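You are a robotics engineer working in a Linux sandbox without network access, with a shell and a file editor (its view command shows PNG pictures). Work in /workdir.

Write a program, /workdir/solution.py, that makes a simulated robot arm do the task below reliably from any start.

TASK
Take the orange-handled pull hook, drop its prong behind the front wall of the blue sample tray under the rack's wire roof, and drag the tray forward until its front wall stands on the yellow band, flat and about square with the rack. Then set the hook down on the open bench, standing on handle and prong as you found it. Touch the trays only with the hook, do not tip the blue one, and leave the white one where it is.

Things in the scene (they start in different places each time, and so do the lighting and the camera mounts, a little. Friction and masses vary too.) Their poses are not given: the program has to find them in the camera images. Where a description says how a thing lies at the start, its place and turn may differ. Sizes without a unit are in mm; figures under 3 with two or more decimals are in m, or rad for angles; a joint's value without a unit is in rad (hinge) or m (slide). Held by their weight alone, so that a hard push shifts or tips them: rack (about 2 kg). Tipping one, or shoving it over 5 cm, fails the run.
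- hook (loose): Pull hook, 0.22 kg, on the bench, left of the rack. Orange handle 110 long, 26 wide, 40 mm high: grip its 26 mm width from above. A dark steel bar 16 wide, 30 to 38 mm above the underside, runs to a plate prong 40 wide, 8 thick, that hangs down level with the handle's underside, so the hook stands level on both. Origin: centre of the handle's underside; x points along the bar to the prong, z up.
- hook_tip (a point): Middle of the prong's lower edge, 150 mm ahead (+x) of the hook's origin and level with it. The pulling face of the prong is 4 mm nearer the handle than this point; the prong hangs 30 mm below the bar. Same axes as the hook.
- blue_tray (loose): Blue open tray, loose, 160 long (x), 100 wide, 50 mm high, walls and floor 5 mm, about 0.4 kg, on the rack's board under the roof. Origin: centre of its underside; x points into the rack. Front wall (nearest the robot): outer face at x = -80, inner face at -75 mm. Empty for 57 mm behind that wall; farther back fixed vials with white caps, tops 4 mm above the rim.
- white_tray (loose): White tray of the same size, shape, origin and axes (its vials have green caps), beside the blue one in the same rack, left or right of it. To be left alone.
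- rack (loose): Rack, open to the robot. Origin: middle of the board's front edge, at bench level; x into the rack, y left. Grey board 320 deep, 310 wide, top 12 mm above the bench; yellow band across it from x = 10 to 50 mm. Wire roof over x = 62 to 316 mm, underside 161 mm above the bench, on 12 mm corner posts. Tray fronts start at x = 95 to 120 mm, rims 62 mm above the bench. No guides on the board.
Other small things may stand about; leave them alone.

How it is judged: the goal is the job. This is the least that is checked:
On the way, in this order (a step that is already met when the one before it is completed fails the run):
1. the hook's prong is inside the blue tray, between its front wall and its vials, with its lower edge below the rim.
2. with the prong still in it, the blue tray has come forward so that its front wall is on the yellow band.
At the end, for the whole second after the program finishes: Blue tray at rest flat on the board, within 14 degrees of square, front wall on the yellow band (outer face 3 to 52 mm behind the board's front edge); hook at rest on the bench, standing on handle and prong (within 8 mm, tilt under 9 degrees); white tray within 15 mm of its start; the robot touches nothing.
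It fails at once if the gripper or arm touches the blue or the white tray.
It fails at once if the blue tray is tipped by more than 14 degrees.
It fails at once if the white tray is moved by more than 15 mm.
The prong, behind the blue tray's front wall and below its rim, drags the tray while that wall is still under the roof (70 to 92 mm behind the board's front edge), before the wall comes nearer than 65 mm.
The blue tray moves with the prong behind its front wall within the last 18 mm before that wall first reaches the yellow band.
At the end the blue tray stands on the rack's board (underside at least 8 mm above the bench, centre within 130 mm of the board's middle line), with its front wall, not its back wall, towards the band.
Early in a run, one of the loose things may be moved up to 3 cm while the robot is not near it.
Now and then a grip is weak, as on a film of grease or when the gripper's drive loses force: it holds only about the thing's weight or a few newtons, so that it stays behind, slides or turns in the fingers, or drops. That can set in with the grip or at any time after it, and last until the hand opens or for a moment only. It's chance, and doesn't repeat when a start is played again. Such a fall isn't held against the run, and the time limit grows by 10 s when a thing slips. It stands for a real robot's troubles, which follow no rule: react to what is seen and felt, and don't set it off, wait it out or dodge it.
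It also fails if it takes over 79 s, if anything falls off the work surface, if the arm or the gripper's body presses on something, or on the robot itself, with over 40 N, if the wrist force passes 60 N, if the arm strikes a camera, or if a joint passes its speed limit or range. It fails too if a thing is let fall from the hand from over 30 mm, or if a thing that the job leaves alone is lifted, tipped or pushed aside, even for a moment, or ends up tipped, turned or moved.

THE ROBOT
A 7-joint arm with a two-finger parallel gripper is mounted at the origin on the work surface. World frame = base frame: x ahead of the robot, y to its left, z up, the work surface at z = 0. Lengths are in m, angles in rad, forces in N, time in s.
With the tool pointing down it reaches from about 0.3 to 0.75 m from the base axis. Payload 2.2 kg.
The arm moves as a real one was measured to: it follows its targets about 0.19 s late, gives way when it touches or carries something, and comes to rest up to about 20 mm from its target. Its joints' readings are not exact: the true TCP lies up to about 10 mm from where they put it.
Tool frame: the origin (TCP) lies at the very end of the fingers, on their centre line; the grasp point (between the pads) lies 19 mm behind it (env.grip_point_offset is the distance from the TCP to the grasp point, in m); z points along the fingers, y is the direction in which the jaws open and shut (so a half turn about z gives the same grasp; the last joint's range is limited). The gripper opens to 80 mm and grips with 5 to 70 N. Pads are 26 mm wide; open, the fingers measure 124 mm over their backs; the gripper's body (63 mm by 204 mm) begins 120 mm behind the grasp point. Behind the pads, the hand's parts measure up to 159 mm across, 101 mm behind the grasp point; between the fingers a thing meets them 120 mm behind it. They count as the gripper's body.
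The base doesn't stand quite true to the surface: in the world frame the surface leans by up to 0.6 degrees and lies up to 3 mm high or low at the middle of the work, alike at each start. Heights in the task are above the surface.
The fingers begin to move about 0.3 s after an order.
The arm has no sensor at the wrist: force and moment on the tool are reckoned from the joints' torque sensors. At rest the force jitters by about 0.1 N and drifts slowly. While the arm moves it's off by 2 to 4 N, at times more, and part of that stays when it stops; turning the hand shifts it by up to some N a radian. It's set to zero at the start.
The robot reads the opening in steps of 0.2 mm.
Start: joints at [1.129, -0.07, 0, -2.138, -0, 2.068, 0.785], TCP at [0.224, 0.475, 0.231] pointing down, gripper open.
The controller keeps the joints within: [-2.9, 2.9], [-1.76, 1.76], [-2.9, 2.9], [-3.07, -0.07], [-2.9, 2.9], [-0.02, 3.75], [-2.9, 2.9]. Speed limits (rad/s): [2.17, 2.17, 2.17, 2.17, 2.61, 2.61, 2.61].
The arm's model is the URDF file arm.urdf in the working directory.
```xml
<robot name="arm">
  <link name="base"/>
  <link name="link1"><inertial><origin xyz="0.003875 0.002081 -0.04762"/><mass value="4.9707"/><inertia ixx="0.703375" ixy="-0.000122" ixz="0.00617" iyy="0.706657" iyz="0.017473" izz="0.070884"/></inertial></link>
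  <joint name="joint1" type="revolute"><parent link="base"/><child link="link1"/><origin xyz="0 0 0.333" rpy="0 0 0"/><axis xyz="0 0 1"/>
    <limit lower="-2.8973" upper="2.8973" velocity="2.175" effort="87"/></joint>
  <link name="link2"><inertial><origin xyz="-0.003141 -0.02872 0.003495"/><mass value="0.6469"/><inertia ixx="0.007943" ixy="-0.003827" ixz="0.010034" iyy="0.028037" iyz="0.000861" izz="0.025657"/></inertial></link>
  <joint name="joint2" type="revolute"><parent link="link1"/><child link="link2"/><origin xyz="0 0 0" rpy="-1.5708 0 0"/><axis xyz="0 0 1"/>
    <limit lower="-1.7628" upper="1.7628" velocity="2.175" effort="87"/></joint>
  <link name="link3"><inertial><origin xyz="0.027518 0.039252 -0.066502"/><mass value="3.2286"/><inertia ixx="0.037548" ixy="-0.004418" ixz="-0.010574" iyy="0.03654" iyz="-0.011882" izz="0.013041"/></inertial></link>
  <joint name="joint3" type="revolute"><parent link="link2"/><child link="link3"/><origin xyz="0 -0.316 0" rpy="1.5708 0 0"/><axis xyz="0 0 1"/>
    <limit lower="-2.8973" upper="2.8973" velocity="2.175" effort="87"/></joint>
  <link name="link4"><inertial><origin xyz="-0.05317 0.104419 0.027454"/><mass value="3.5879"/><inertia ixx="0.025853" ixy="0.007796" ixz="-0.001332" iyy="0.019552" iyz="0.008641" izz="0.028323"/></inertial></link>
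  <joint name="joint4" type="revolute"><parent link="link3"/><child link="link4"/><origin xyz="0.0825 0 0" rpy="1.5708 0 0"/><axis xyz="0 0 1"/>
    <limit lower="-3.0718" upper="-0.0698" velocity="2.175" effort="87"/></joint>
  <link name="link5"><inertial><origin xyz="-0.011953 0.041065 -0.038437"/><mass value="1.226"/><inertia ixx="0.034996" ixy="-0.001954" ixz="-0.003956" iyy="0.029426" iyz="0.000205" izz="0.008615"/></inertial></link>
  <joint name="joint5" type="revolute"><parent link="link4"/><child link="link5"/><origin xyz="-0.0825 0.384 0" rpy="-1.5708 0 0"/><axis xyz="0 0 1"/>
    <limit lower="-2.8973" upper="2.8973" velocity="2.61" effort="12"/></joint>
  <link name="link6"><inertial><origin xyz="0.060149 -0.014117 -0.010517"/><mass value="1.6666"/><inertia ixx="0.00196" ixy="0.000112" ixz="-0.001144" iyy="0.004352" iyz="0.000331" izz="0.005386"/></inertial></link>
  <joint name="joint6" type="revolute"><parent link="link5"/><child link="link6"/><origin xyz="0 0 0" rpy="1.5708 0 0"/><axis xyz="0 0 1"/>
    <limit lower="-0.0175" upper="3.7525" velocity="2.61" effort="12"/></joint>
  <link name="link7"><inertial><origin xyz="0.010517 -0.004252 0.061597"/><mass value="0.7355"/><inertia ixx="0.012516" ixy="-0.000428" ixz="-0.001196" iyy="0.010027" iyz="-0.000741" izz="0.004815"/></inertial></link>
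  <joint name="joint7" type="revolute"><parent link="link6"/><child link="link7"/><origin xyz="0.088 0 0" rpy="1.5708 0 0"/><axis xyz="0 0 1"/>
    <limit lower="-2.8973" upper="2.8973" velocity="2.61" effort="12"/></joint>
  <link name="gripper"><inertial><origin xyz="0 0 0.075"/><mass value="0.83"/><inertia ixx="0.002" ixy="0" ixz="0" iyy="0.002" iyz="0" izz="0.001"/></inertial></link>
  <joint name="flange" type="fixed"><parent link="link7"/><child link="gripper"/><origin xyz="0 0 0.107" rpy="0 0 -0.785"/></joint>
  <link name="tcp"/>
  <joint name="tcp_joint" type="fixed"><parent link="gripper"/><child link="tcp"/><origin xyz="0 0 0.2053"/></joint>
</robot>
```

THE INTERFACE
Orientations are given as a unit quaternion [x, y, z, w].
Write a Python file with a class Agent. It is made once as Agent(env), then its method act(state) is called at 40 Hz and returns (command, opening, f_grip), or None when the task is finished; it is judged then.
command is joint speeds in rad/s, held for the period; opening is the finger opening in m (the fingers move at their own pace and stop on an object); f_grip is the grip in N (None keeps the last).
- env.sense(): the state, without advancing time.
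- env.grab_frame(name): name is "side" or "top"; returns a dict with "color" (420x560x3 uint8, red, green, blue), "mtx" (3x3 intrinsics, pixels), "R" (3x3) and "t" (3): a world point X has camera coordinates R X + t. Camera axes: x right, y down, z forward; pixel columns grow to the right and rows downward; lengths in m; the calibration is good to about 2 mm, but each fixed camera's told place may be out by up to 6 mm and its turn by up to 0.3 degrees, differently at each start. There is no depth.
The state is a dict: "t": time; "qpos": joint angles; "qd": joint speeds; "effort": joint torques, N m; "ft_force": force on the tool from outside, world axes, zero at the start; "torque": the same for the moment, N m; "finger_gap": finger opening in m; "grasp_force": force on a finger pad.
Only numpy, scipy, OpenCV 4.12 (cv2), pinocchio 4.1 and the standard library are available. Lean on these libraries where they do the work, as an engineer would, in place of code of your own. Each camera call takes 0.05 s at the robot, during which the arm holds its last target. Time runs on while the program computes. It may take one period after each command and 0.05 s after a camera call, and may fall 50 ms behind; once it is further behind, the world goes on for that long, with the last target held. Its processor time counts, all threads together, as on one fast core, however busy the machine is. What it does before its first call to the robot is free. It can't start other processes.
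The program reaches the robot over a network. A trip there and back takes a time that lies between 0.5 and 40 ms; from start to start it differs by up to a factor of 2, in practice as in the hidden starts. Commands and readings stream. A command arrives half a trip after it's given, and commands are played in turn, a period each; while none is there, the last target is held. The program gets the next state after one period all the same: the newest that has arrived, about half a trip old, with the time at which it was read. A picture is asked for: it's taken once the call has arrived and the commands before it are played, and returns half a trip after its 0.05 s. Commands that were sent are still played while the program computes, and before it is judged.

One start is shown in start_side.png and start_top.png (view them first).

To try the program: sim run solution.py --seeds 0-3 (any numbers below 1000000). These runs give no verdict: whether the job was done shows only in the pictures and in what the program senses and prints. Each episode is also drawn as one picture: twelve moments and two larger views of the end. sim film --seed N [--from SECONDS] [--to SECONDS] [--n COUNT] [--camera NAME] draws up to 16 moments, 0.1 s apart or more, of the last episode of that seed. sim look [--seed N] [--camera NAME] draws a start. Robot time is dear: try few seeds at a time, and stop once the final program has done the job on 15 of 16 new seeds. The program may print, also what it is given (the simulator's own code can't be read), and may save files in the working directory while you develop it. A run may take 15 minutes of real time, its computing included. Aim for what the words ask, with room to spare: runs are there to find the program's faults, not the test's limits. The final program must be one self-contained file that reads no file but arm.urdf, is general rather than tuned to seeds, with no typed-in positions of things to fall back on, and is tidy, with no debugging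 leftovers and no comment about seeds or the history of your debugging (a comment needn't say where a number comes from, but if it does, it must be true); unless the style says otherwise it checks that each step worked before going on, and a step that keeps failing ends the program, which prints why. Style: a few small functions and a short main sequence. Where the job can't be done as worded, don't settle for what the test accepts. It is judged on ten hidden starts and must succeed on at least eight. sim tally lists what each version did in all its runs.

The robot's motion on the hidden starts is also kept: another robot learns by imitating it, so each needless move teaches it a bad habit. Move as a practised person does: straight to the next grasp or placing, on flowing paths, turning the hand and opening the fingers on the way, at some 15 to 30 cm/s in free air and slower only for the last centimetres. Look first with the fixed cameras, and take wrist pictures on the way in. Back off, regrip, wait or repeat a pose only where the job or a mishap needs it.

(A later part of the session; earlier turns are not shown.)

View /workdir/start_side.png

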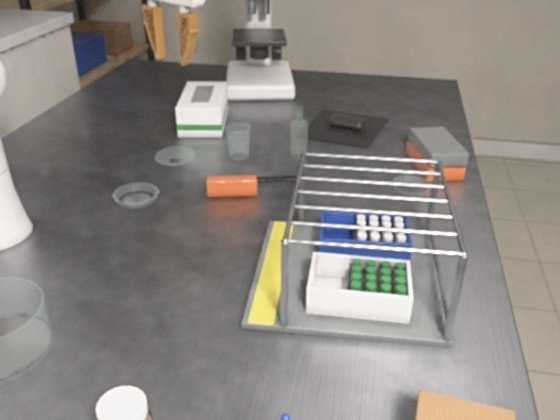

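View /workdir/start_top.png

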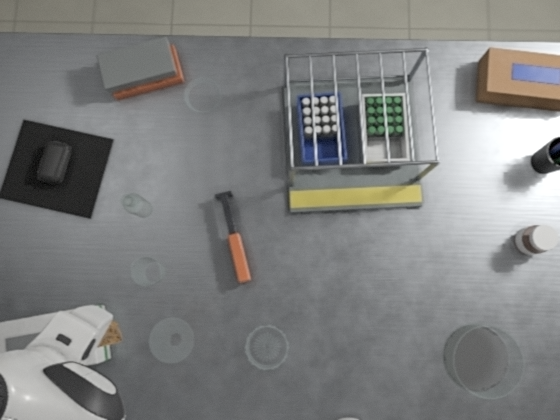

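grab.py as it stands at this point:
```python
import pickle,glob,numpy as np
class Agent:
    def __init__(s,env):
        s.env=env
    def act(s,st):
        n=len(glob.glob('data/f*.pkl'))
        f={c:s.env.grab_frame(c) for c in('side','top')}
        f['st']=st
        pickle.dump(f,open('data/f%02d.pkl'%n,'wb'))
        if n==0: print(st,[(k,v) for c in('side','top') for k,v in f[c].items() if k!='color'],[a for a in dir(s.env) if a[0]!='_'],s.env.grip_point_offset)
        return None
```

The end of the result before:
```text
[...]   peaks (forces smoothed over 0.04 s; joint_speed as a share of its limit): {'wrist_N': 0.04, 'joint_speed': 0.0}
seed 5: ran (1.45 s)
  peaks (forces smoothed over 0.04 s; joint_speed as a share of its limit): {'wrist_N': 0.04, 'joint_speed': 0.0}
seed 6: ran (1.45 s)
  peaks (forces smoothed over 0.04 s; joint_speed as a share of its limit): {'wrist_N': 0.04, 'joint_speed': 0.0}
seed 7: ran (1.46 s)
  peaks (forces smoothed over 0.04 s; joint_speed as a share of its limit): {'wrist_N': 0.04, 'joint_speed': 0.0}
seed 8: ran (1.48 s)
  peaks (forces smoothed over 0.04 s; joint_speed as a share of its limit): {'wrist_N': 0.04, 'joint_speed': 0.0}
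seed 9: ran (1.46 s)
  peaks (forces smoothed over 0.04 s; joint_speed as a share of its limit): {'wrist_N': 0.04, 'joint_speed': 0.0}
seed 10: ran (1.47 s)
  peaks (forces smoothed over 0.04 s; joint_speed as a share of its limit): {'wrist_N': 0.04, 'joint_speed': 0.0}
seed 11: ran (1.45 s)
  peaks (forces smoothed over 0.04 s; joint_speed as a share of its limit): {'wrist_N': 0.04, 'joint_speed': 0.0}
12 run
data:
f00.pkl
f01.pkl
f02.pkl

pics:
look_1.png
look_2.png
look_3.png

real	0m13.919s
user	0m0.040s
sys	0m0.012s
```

```bash
cd /workdir; rm data/*; cat > grab.py <<'E'
import pickle,numpy as np
class Agent:
    def __init__(s,env):
        s.env=env
    def act(s,st):
        f={c:s.env.grab_frame(c) for c in('side','top')}
        f['st']=st
        k='%06d'%int(abs(f['top']['t'][0])*1e6)
        pickle.dump(f,open('data/f%s.pkl'%k,'wb')); print('KEY',k)
        return None
E
sim run grab.py --seeds 0-15 | grep -E "seed|KEY" | awk '/^seed/{s=$2; sub(":","",s)} /KEY/{print "mv data/f"$2".pkl data/s"s".pkl"}' | sh; ls data
cat > mont.py <<'E'
import pickle,cv2,numpy as np
for c in('top','side'):
    ims=[pickle.load(open(f'data/s{i}.pkl','rb'))[c]['color'][...,::-1] for i in range(16)]
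    cv2.imwrite(f'm_{c}.png',np.vstack([np.hstack(ims[4*r:4*r+4]) for r in range(4)]))
E
python3 mont.py
```

View /workdir/m_top.png

View /workdir/m_side.png

```text
s0.pkl
s1.pkl
s10.pkl
s11.pkl
s12.pkl
s13.pkl
s14.pkl
s15.pkl
s2.pkl
s3.pkl
s4.pkl
s5.pkl
s6.pkl
s7.pkl
s8.pkl
s9.pkl
```

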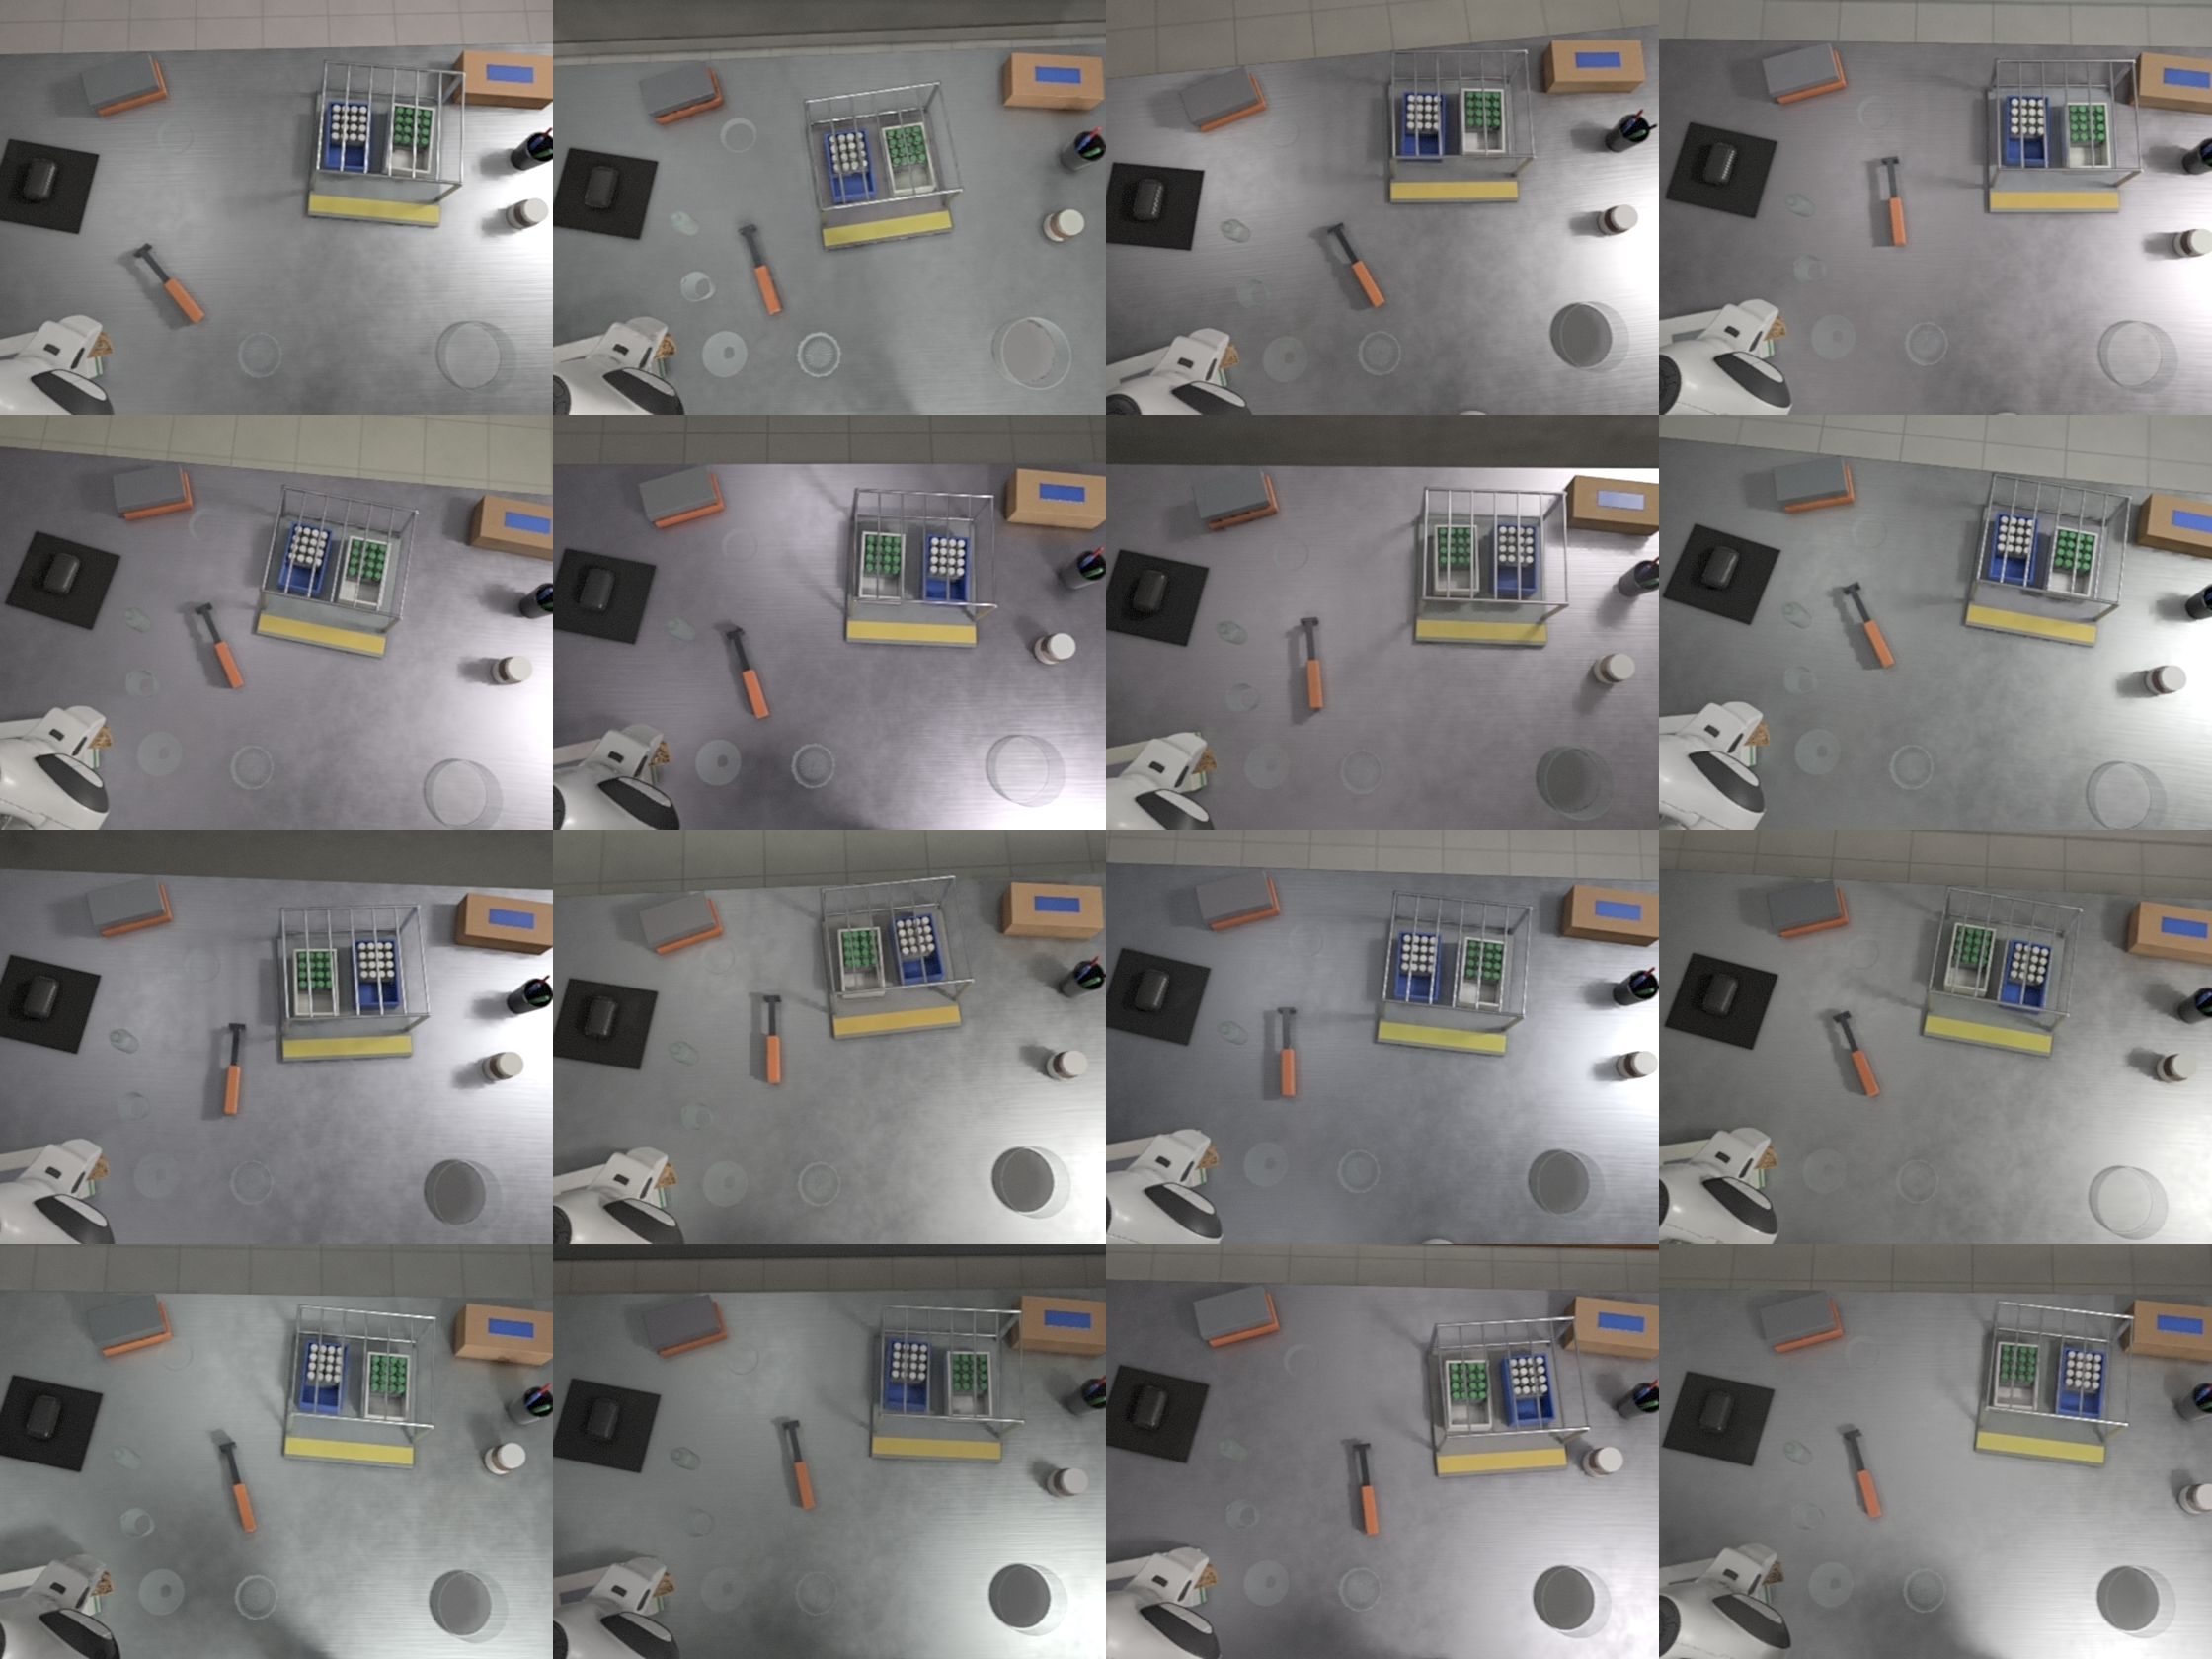

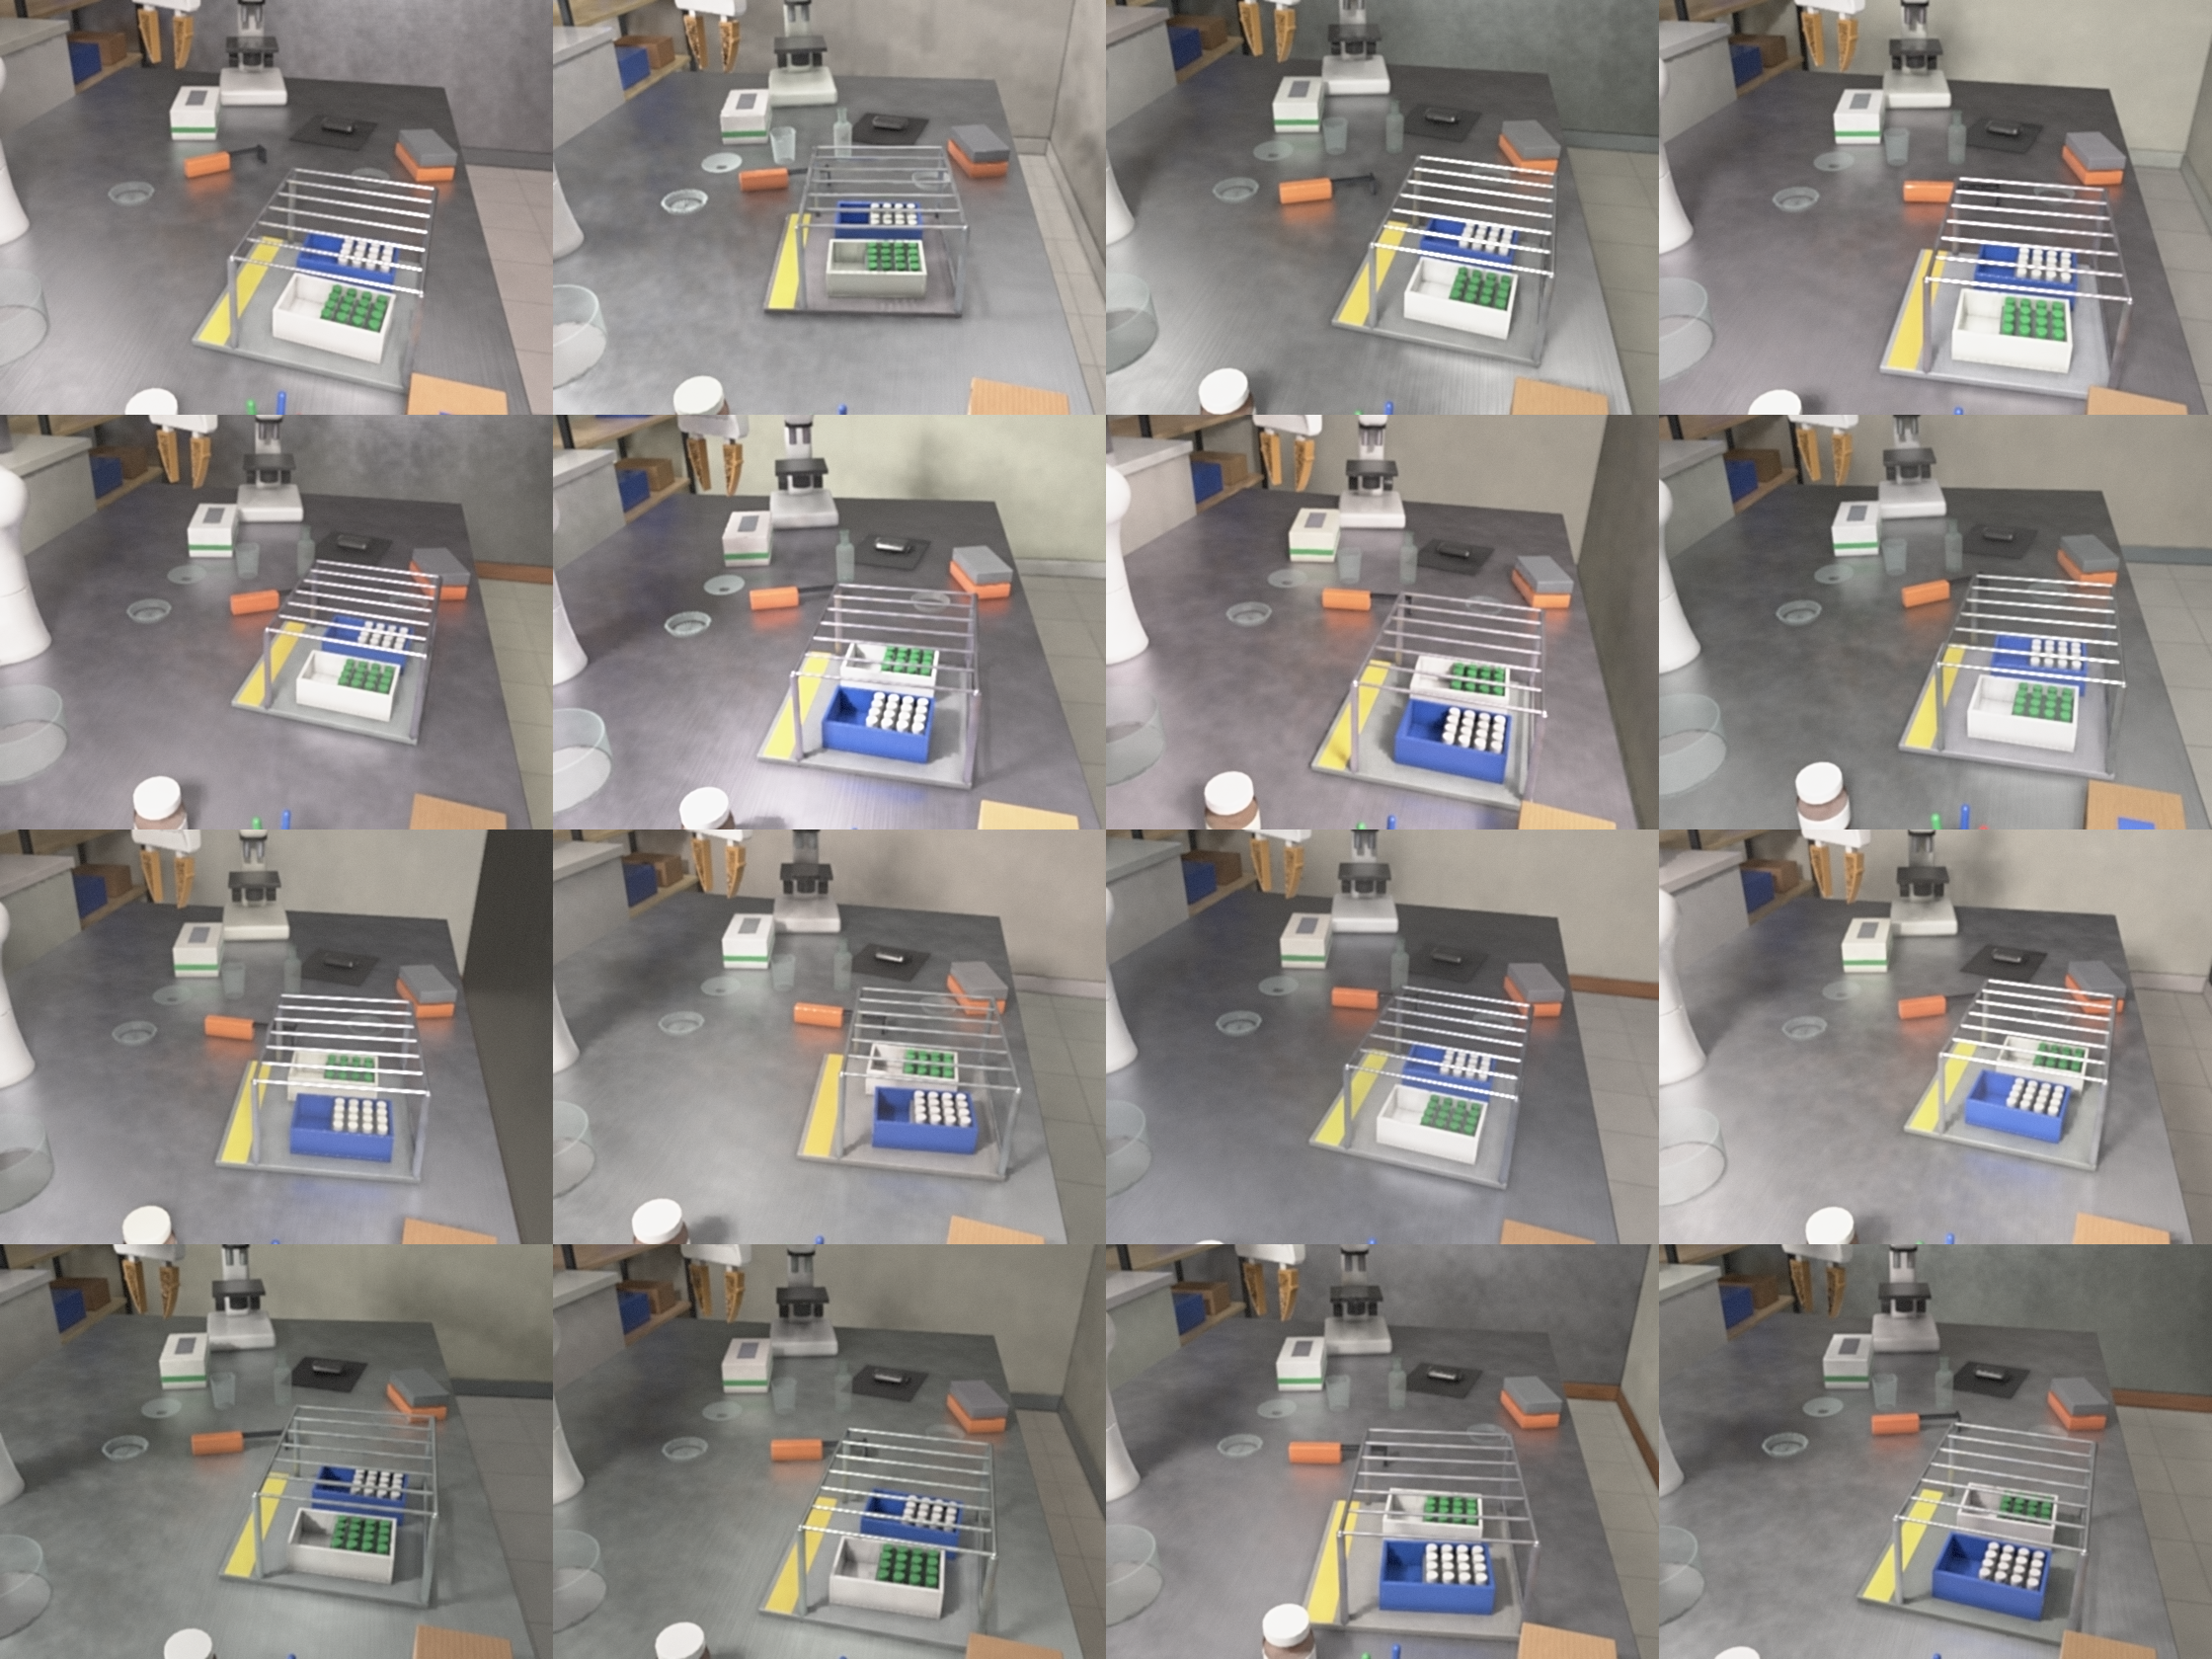

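```bash
cd /workdir; cat > z.py <<'E'
import pickle,cv2,numpy as np
rows=[]
for i in (0,1,5,13):
    f=pickle.load(open(f'data/s{i}.pkl','rb'))
    r=[]
    for c,(x,y) in (('side',(110,20)),('side',(170,140)),('top',(130,210)),('top',(270,90))):
        im=f[c]['color'][y:y+130,x:x+130,::-1]
        r.append(cv2.resize(im,None,fx=3.5,fy=3.5,interpolation=cv2.INTER_NEAREST))
    rows.append(np.hstack(r))
    for c in('top','side'): print(c,(-f[c]['R'].T@f[c]['t']).round(3))
    hsv=cv2.cvtColor(f['side']['color'],cv2.COLOR_RGB2HSV)
    for nm,sl in(('finger',np.s_[20:70,130:210]),('handle',np.s_[150:220,170:290])):
        p=hsv[sl].reshape(-1,3);p=p[p[:,1]>110];print(nm,np.percentile(p,[5,25,50,75,95],axis=0).T.tolist())
    hsv=cv2.cvtColor(f['top']['color'],cv2.COLOR_RGB2HSV)
    for nm,sl in(('handle',np.s_[200:340,150:290]),):
        p=hsv[sl].reshape(-1,3);p=p[p[:,1]>90];print(nm,np.percentile(p,[5,25,50,75,95],axis=0).T.tolist())
cv2.imwrite('z.png',np.vstack(rows))
E
python3 z.py
```

View /workdir/z.png

```text
top [0.33  0.152 1.162]
side [ 0.737 -0.843  0.58 ]
finger [[14.0, 15.0, 15.0, 16.0, 16.0], [114.0, 123.0, 131.0, 138.0, 145.0], [75.30000000000001, 142.75, 158.0, 169.0, 176.0]]
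handle [[9.0, 9.0, 11.0, 11.0, 11.0], [112.0, 119.0, 141.0, 149.0, 151.0], [134.0, 163.0, 210.0, 226.0, 232.0]]
handle [[10.0, 10.0, 11.0, 11.0, 11.0], [96.0, 114.0, 131.0, 139.0, 143.0], [115.25, 158.0, 167.0, 170.0, 174.0]]
top [0.311 0.162 1.184]
side [ 0.736 -0.828  0.596]
finger [[14.0, 15.0, 15.0, 15.25, 16.0], [112.0, 116.0, 123.0, 130.0, 137.0], [107.0, 123.0, 130.0, 142.0, 171.85000000000002]]
handle [[8.0, 9.0, 9.0, 10.0, 11.0], [115.0, 127.0, 136.0, 139.0, 147.0], [110.0, 158.75, 180.0, 197.0, 237.25]]
handle [[9.0, 10.0, 10.0, 26.0, 27.0], [95.0, 110.0, 121.0, 138.0, 143.0], [140.0, 159.0, 170.0, 183.0, 188.0]]
top [0.323 0.173 1.173]
side [ 0.718 -0.831  0.6  ]
finger [[15.0, 15.0, 15.0, 16.0, 16.0], [112.0, 118.0, 124.0, 132.0, 140.79999999999995], [102.2, 119.0, 131.0, 148.0, 193.79999999999995]]
handle [[6.0, 9.0, 11.0, 12.0, 13.0], [114.0, 121.0, 127.0, 130.0, 134.0], [153.0, 231.0, 243.0, 245.0, 252.0]]
handle [[6.0, 8.0, 8.0, 9.0, 9.0], [97.0, 114.0, 132.0, 144.5, 147.0], [106.3, 168.0, 179.0, 184.0, 186.69999999999993]]
top [0.347 0.159 1.189]
side [ 0.725 -0.837  0.612]
finger [[15.0, 16.0, 16.0, 16.0, 17.0], [113.0, 119.0, 127.0, 136.0, 145.0], [75.0, 96.75, 109.0, 125.0, 151.0]]
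handle [[10.0, 10.0, 11.0, 11.0, 11.0], [115.0, 134.75, 144.0, 147.0, 150.0], [141.0, 183.75, 201.0, 209.0, 221.0]]
handle [[10.0, 10.0, 10.0, 10.0, 10.0], [96.0, 110.0, 126.0, 134.0, 138.0], [104.0, 138.0, 146.0, 149.0, 151.0]]
```

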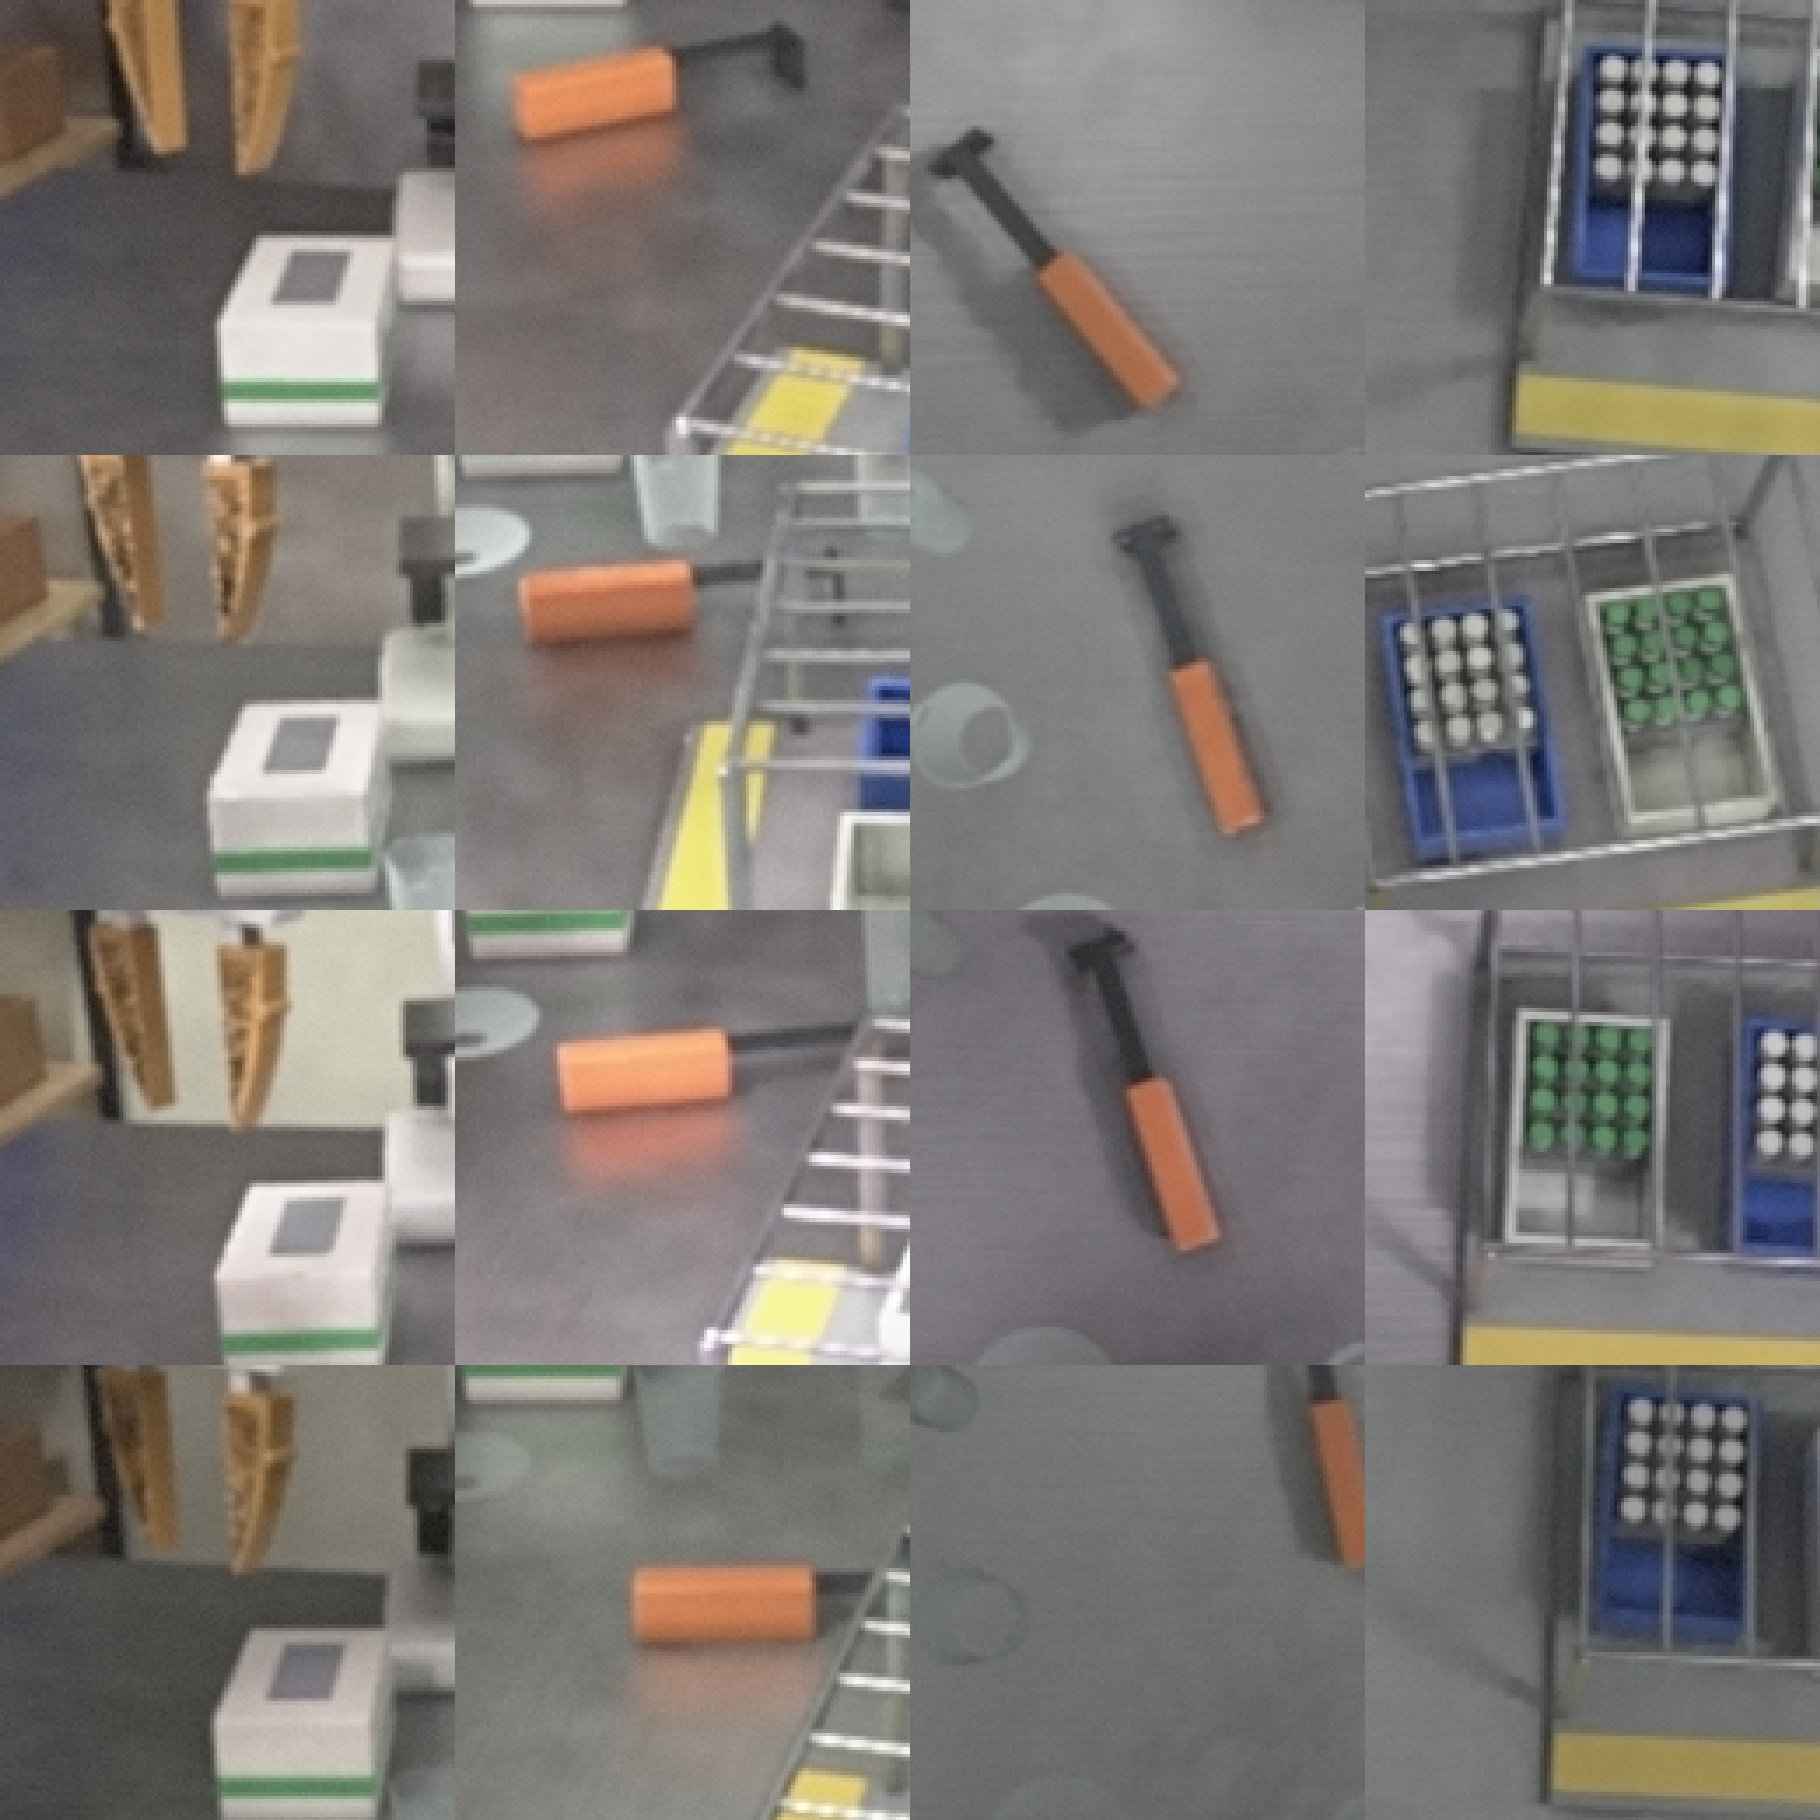

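```bash
cd /workdir; cat > probe.py <<'E'
import pickle,numpy as np,pinocchio as pin
from scipy.spatial.transform import Rotation as Rot
M=pin.buildModelFromUrdf('arm.urdf');D=M.createData();F=M.getFrameId('tcp')
def fk(q):
    pin.framesForwardKinematics(M,D,q);return D.oMf[F].copy()
def ik(T,q):
    for _ in range(4):
        J=pin.computeFrameJacobian(M,D,q,F,pin.LOCAL_WORLD_ALIGNED);c=fk(q)
        e=np.r_[T.translation-c.translation,pin.log3(T.rotation@c.rotation.T)]
        q=q+np.linalg.pinv(J)@e
    return q
def down(p,yaw): return pin.SE3(Rot.from_euler('xz',[np.pi,yaw]).as_matrix(),np.array(p,float))
class Agent:
    def __init__(s,env): s.env=env;s.g=s.run();s.log=[];s.fr=[]
    def act(s,st):
        s.st=st;return next(s.g,None)
    def tick(s,q):
        v=(q-s.q)*40;s.q=q;s.log.append((s.st,q.copy()));return v,s.op,20
    def mv(s,T,d,stop=None):
        A=fk(s.q);n=int(d*40)
        for i in range(n):
            u=(i+1)/n;u=u**3*(10-15*u+6*u*u) if stop is None else u
            X=pin.SE3(A.rotation@pin.exp3(u*pin.log3(A.rotation.T@T.rotation)),A.translation+u*(T.translation-A.translation))
            yield s.tick(ik(X,s.q))
            if stop and stop(): return
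    def hold(s,d):
        for i in range(int(d*40)): yield s.tick(s.q)
        print('t %.2f'%s.st['t'],'cmd',fk(s.q).translation.round(4),'err',((fk(s.st['qpos']).translation-fk(s.q).translation)*1e3).round(1),'dq',((s.st['qpos']-s.q)*1e3).round(1),'F',s.st['ft_force'].round(1))
    def run(s):
        s.q=s.st['qpos'].copy();s.op=.08
        print(Rot.from_matrix(fk(s.q).rotation).as_euler('xyz'))
        for p in ([.43,.05,.15],[.43,-.12,.06]):
            yield from s.mv(down(p,0),2);yield from s.hold(.5);yield from s.hold(.5)
            yield from s.mv(down(p[:2]+[.03],0),1);yield from s.hold(.6)
            s.fr.append((s.st,{c:s.env.grab_frame(c) for c in('top','side')}))
            f0=s.st['ft_force'][2]
            yield from s.mv(down(p[:2]+[-.025],0),3,lambda:s.st['ft_force'][2]-f0>7)
            print('touch',fk(s.st['qpos']).translation.round(4));yield from s.hold(.3)
            yield from s.mv(down(p[:2]+[.06],0),1);yield from s.hold(.5)
        k='%06d'%int(abs(s.fr[0][1]['top']['t'][0])*1e6);pickle.dump((s.log,s.fr),open(f'data/p{k}.pkl','wb'));print(k)
E
sim run probe.py --seeds 0-2
```

```text
seed 0: ran (18.0 s)
  peaks (forces smoothed over 0.04 s; joint_speed as a share of its limit): {'wrist_N': 12.22, 'joint_speed': 0.28}
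  printed:
    [-3.141589    0.00577845  1.12897511]
    t 2.49 cmd [0.43 0.05 0.15] err [-6.8  2.4 -1.7] dq [  1.7  -6.4  -0.1  -7.6  11.5 -11.1 -13.5] F [ 5.2 -5.4 -1.5]
    t 2.99 cmd [0.43 0.05 0.15] err [-6.8  2.4 -1.7] dq [  1.7  -6.5  -0.1  -7.6  11.4 -11.  -13.4] F [ 5.4 -5.3 -1.4]
    t 4.59 cmd [0.43 0.05 0.03] err [-4.2 -2.6 -2.2] dq [ -9.9   2.8   9.6  -0.6 -26.6 -10.4  30. ] F [ 6.2 -6.3 -0.8]
    touch [0.4259 0.0472 0.0027]
    t 6.87 cmd [ 0.43    0.05   -0.0035] err [-4.  -2.5  6.2] dq [ 10.  -25.3 -20.6  -5.5 -36.1 -27.2  33.2] F [ 3.3 -7.8  7.7]
    t 8.37 cmd [0.43 0.05 0.06] err [ 5.4  2.2 -4.2] dq [ -3.4  22.2   8.6   5.6  24.6  24.7 -20.1] F [ 6.5 -6.  -0.2]
    t 10.87 cmd [ 0.43 -0.12  0.06] err [ 0.5  1.8 -1.7] dq [  5.2  -6.1   1.2 -17.5 -25.6  28.9  33. ] F [ 6.3 -5.2  0.3]
    t 11.37 cmd [ 0.43 -0.12  0.06] err [ 0.5  1.8 -1.7] dq [  5.2  -6.    1.2 -17.4 -25.7  28.9  33. ] F [ 6.1 -5.2  0. ]
    t 12.97 cmd [ 0.43 -0.12  0.03] err [-5.9 -0.3  0.1] dq [  8.5  -9.  -11.9  -6.3 -28.  -12.4  28.6] F [ 7.2 -5.6 -0.1]
    touch [ 0.425  -0.1173  0.0042]
    t 15.18 cmd [ 0.43   -0.12   -0.0021] err [-4.7  2.6  6.2] dq [ 22.  -28.3 -27.8  -9.8 -34.4 -23.4  37.8] F [ 1.  -5.6 11.6]
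    t 16.68 cmd [ 0.43 -0.12  0.06] err [ 5.5 -2.  -3.9] dq [ -9.9  23.6  13.2   5.6  25.3  24.  -21.4] F [ 6.3 -5.9 -1.1]
    154912
seed 1: ran (18.1 s)
  peaks (forces smoothed over 0.04 s; joint_speed as a share of its limit): {'wrist_N': 12.04, 'joint_speed': 0.28}
  printed:
    [-3.14157798  0.00575533  1.12902086]
    t 2.48 cmd [0.43 0.05 0.15] err [-6.8  2.4 -1.7] dq [  1.7  -6.5  -0.   -7.6  11.5 -11.1 -13.4] F [-6.6  1.2 -0.9]
    t 2.98 cmd [0.43 0.05 0.15] err [-6.8  2.4 -1.7] dq [  1.7  -6.5  -0.   -7.6  11.4 -11.  -13.3] F [-7.   1.3 -0.9]
    t 4.58 cmd [0.43 0.05 0.03] err [-4.2 -2.6 -2.2] dq [ -9.9   2.8   9.6  -0.5 -26.7 -10.4  30. ] F [-6.6 -0.1 -0.8]
    touch [0.4259 0.0473 0.0027]
    t 6.92 cmd [ 0.43    0.05   -0.0039] err [-3.9 -2.5  6.6] dq [ 10.4 -26.7 -21.4  -5.6 -36.4 -28.4  33.3] F [-7.5 -1.5  8.8]
    t 8.43 cmd [0.43 0.05 0.06] err [ 5.4  2.2 -4.2] dq [ -3.6  22.2   8.6   5.7  24.6  24.5 -20.1] F [-6.   0.3 -0. ]
    t 10.93 cmd [ 0.43 -0.12  0.06] err [ 0.4  1.8 -1.7] dq [  5.2  -6.1   1.3 -17.5 -25.6  28.8  33.1] F [-5.   0.9 -0. ]
    t 11.43 cmd [ 0.43 -0.12  0.06] err [ 0.5  1.7 -1.7] dq [  5.1  -6.    1.2 -17.4 -25.7  28.9  33. ] F [-4.8  1.  -0.1]
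    t 13.03 cmd [ 0.43 -0.12  0.03] err [-5.9 -0.2  0.1] dq [  8.5  -9.  -11.8  -6.3 -28.  -12.5  28.7] F [-6.4  0.9  0.9]
    touch [ 0.4248 -0.1173  0.0042]
    t 15.26 cmd [ 0.43   -0.12   -0.0021] err [-4.7  2.6  6.2] dq [ 22.  -28.3 -27.7  -9.6 -34.3 -23.5  37.8] F [-10.8   0.6  11.1]
    t 16.76 cmd [ 0.43 -0.12  0.06] err [ 5.6 -1.9 -3.8] dq [ -9.9  23.5  13.2   5.7  25.3  24.  -21.3] F [-6.6  0.2 -0.2]
    176365
seed 2: ran (18.22 s)
  peaks (forces smoothed over 0.04 s; joint_speed as a share of its limit): {'wrist_N': 12.87, 'joint_speed': 0.28}
  printed:
    [3.14157583 0.00570266 1.12907889]
    t 2.49 cmd [0.43 0.05 0.15] err [-6.9  2.4 -1.7] dq [  1.6  -6.5  -0.   -7.7  11.5 -11.1 -13.5] F [-2.9 -1.2  0.4]
    t 2.99 cmd [0.43 0.05 0.15] err [-6.8  2.3 -1.7] dq [  1.6  -6.5  -0.1  -7.6  11.5 -11.1 -13.3] F [-2.6 -1.3  0.5]
    t 4.59 cmd [0.43 0.05 0.03] err [-4.2 -2.7 -2.2] dq [ -9.9   2.8   9.6  -0.5 -26.7 -10.5  30. ] F [-0.9 -0.6  1.5]
    touch [0.4262 0.0475 0.0027]
    t 7.12 cmd [ 0.43   0.05  -0.008] err [-3.7 -2.5 10.7] dq [ 14.  -40.1 -29.9  -7.3 -39.4 -37.8  34.4] F [-5.9 -4.5 12.5]
    t 8.62 cmd [0.43 0.05 0.06] err [ 5.5  1.9 -4. ] dq [ -5.   21.9   9.4   6.   24.5  23.8 -20.4] F [-1.3 -2.3 -1.1]
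    t 11.12 cmd [ 0.43 -0.12  0.06] err [ 0.5  1.8 -1.7] dq [  5.1  -6.1   1.2 -17.4 -25.6  28.8  33. ] F [-1.2 -1.9 -0.2]
    t 11.62 cmd [ 0.43 -0.12  0.06] err [ 0.4  1.8 -1.7] dq [  5.1  -6.    1.2 -17.5 -25.6  28.7  33. ] F [-1.3 -1.9 -0.2]
    t 13.22 cmd [ 0.43 -0.12  0.03] err [-5.9 -0.2  0.1] dq [  8.5  -9.  -11.8  -6.3 -27.9 -12.5  28.7] F [-2.3 -2.   0.1]
    touch [ 0.4248 -0.1174  0.0042]
    t 15.39 cmd [ 0.43   -0.12   -0.0016] err [-4.7  2.5  5.8] dq [ 22.  -26.8 -27.2  -9.5 -33.7 -22.6  37.4] F [-6.4 -0.  11. ]
    t 16.89 cmd [ 0.43 -0.12  0.06] err [ 5.5 -2.  -3.8] dq [-10.1  23.6  13.2   5.6  25.3  24.  -21.4] F [-2.5 -2.1 -0.8]
    201623
seed 0 drawn, picture: /workdir/pics/film_31_0.png
seed 1 drawn, picture: /workdir/pics/film_31_1.png
seed 2 drawn, picture: /workdir/pics/film_31_2.png
3 run
```

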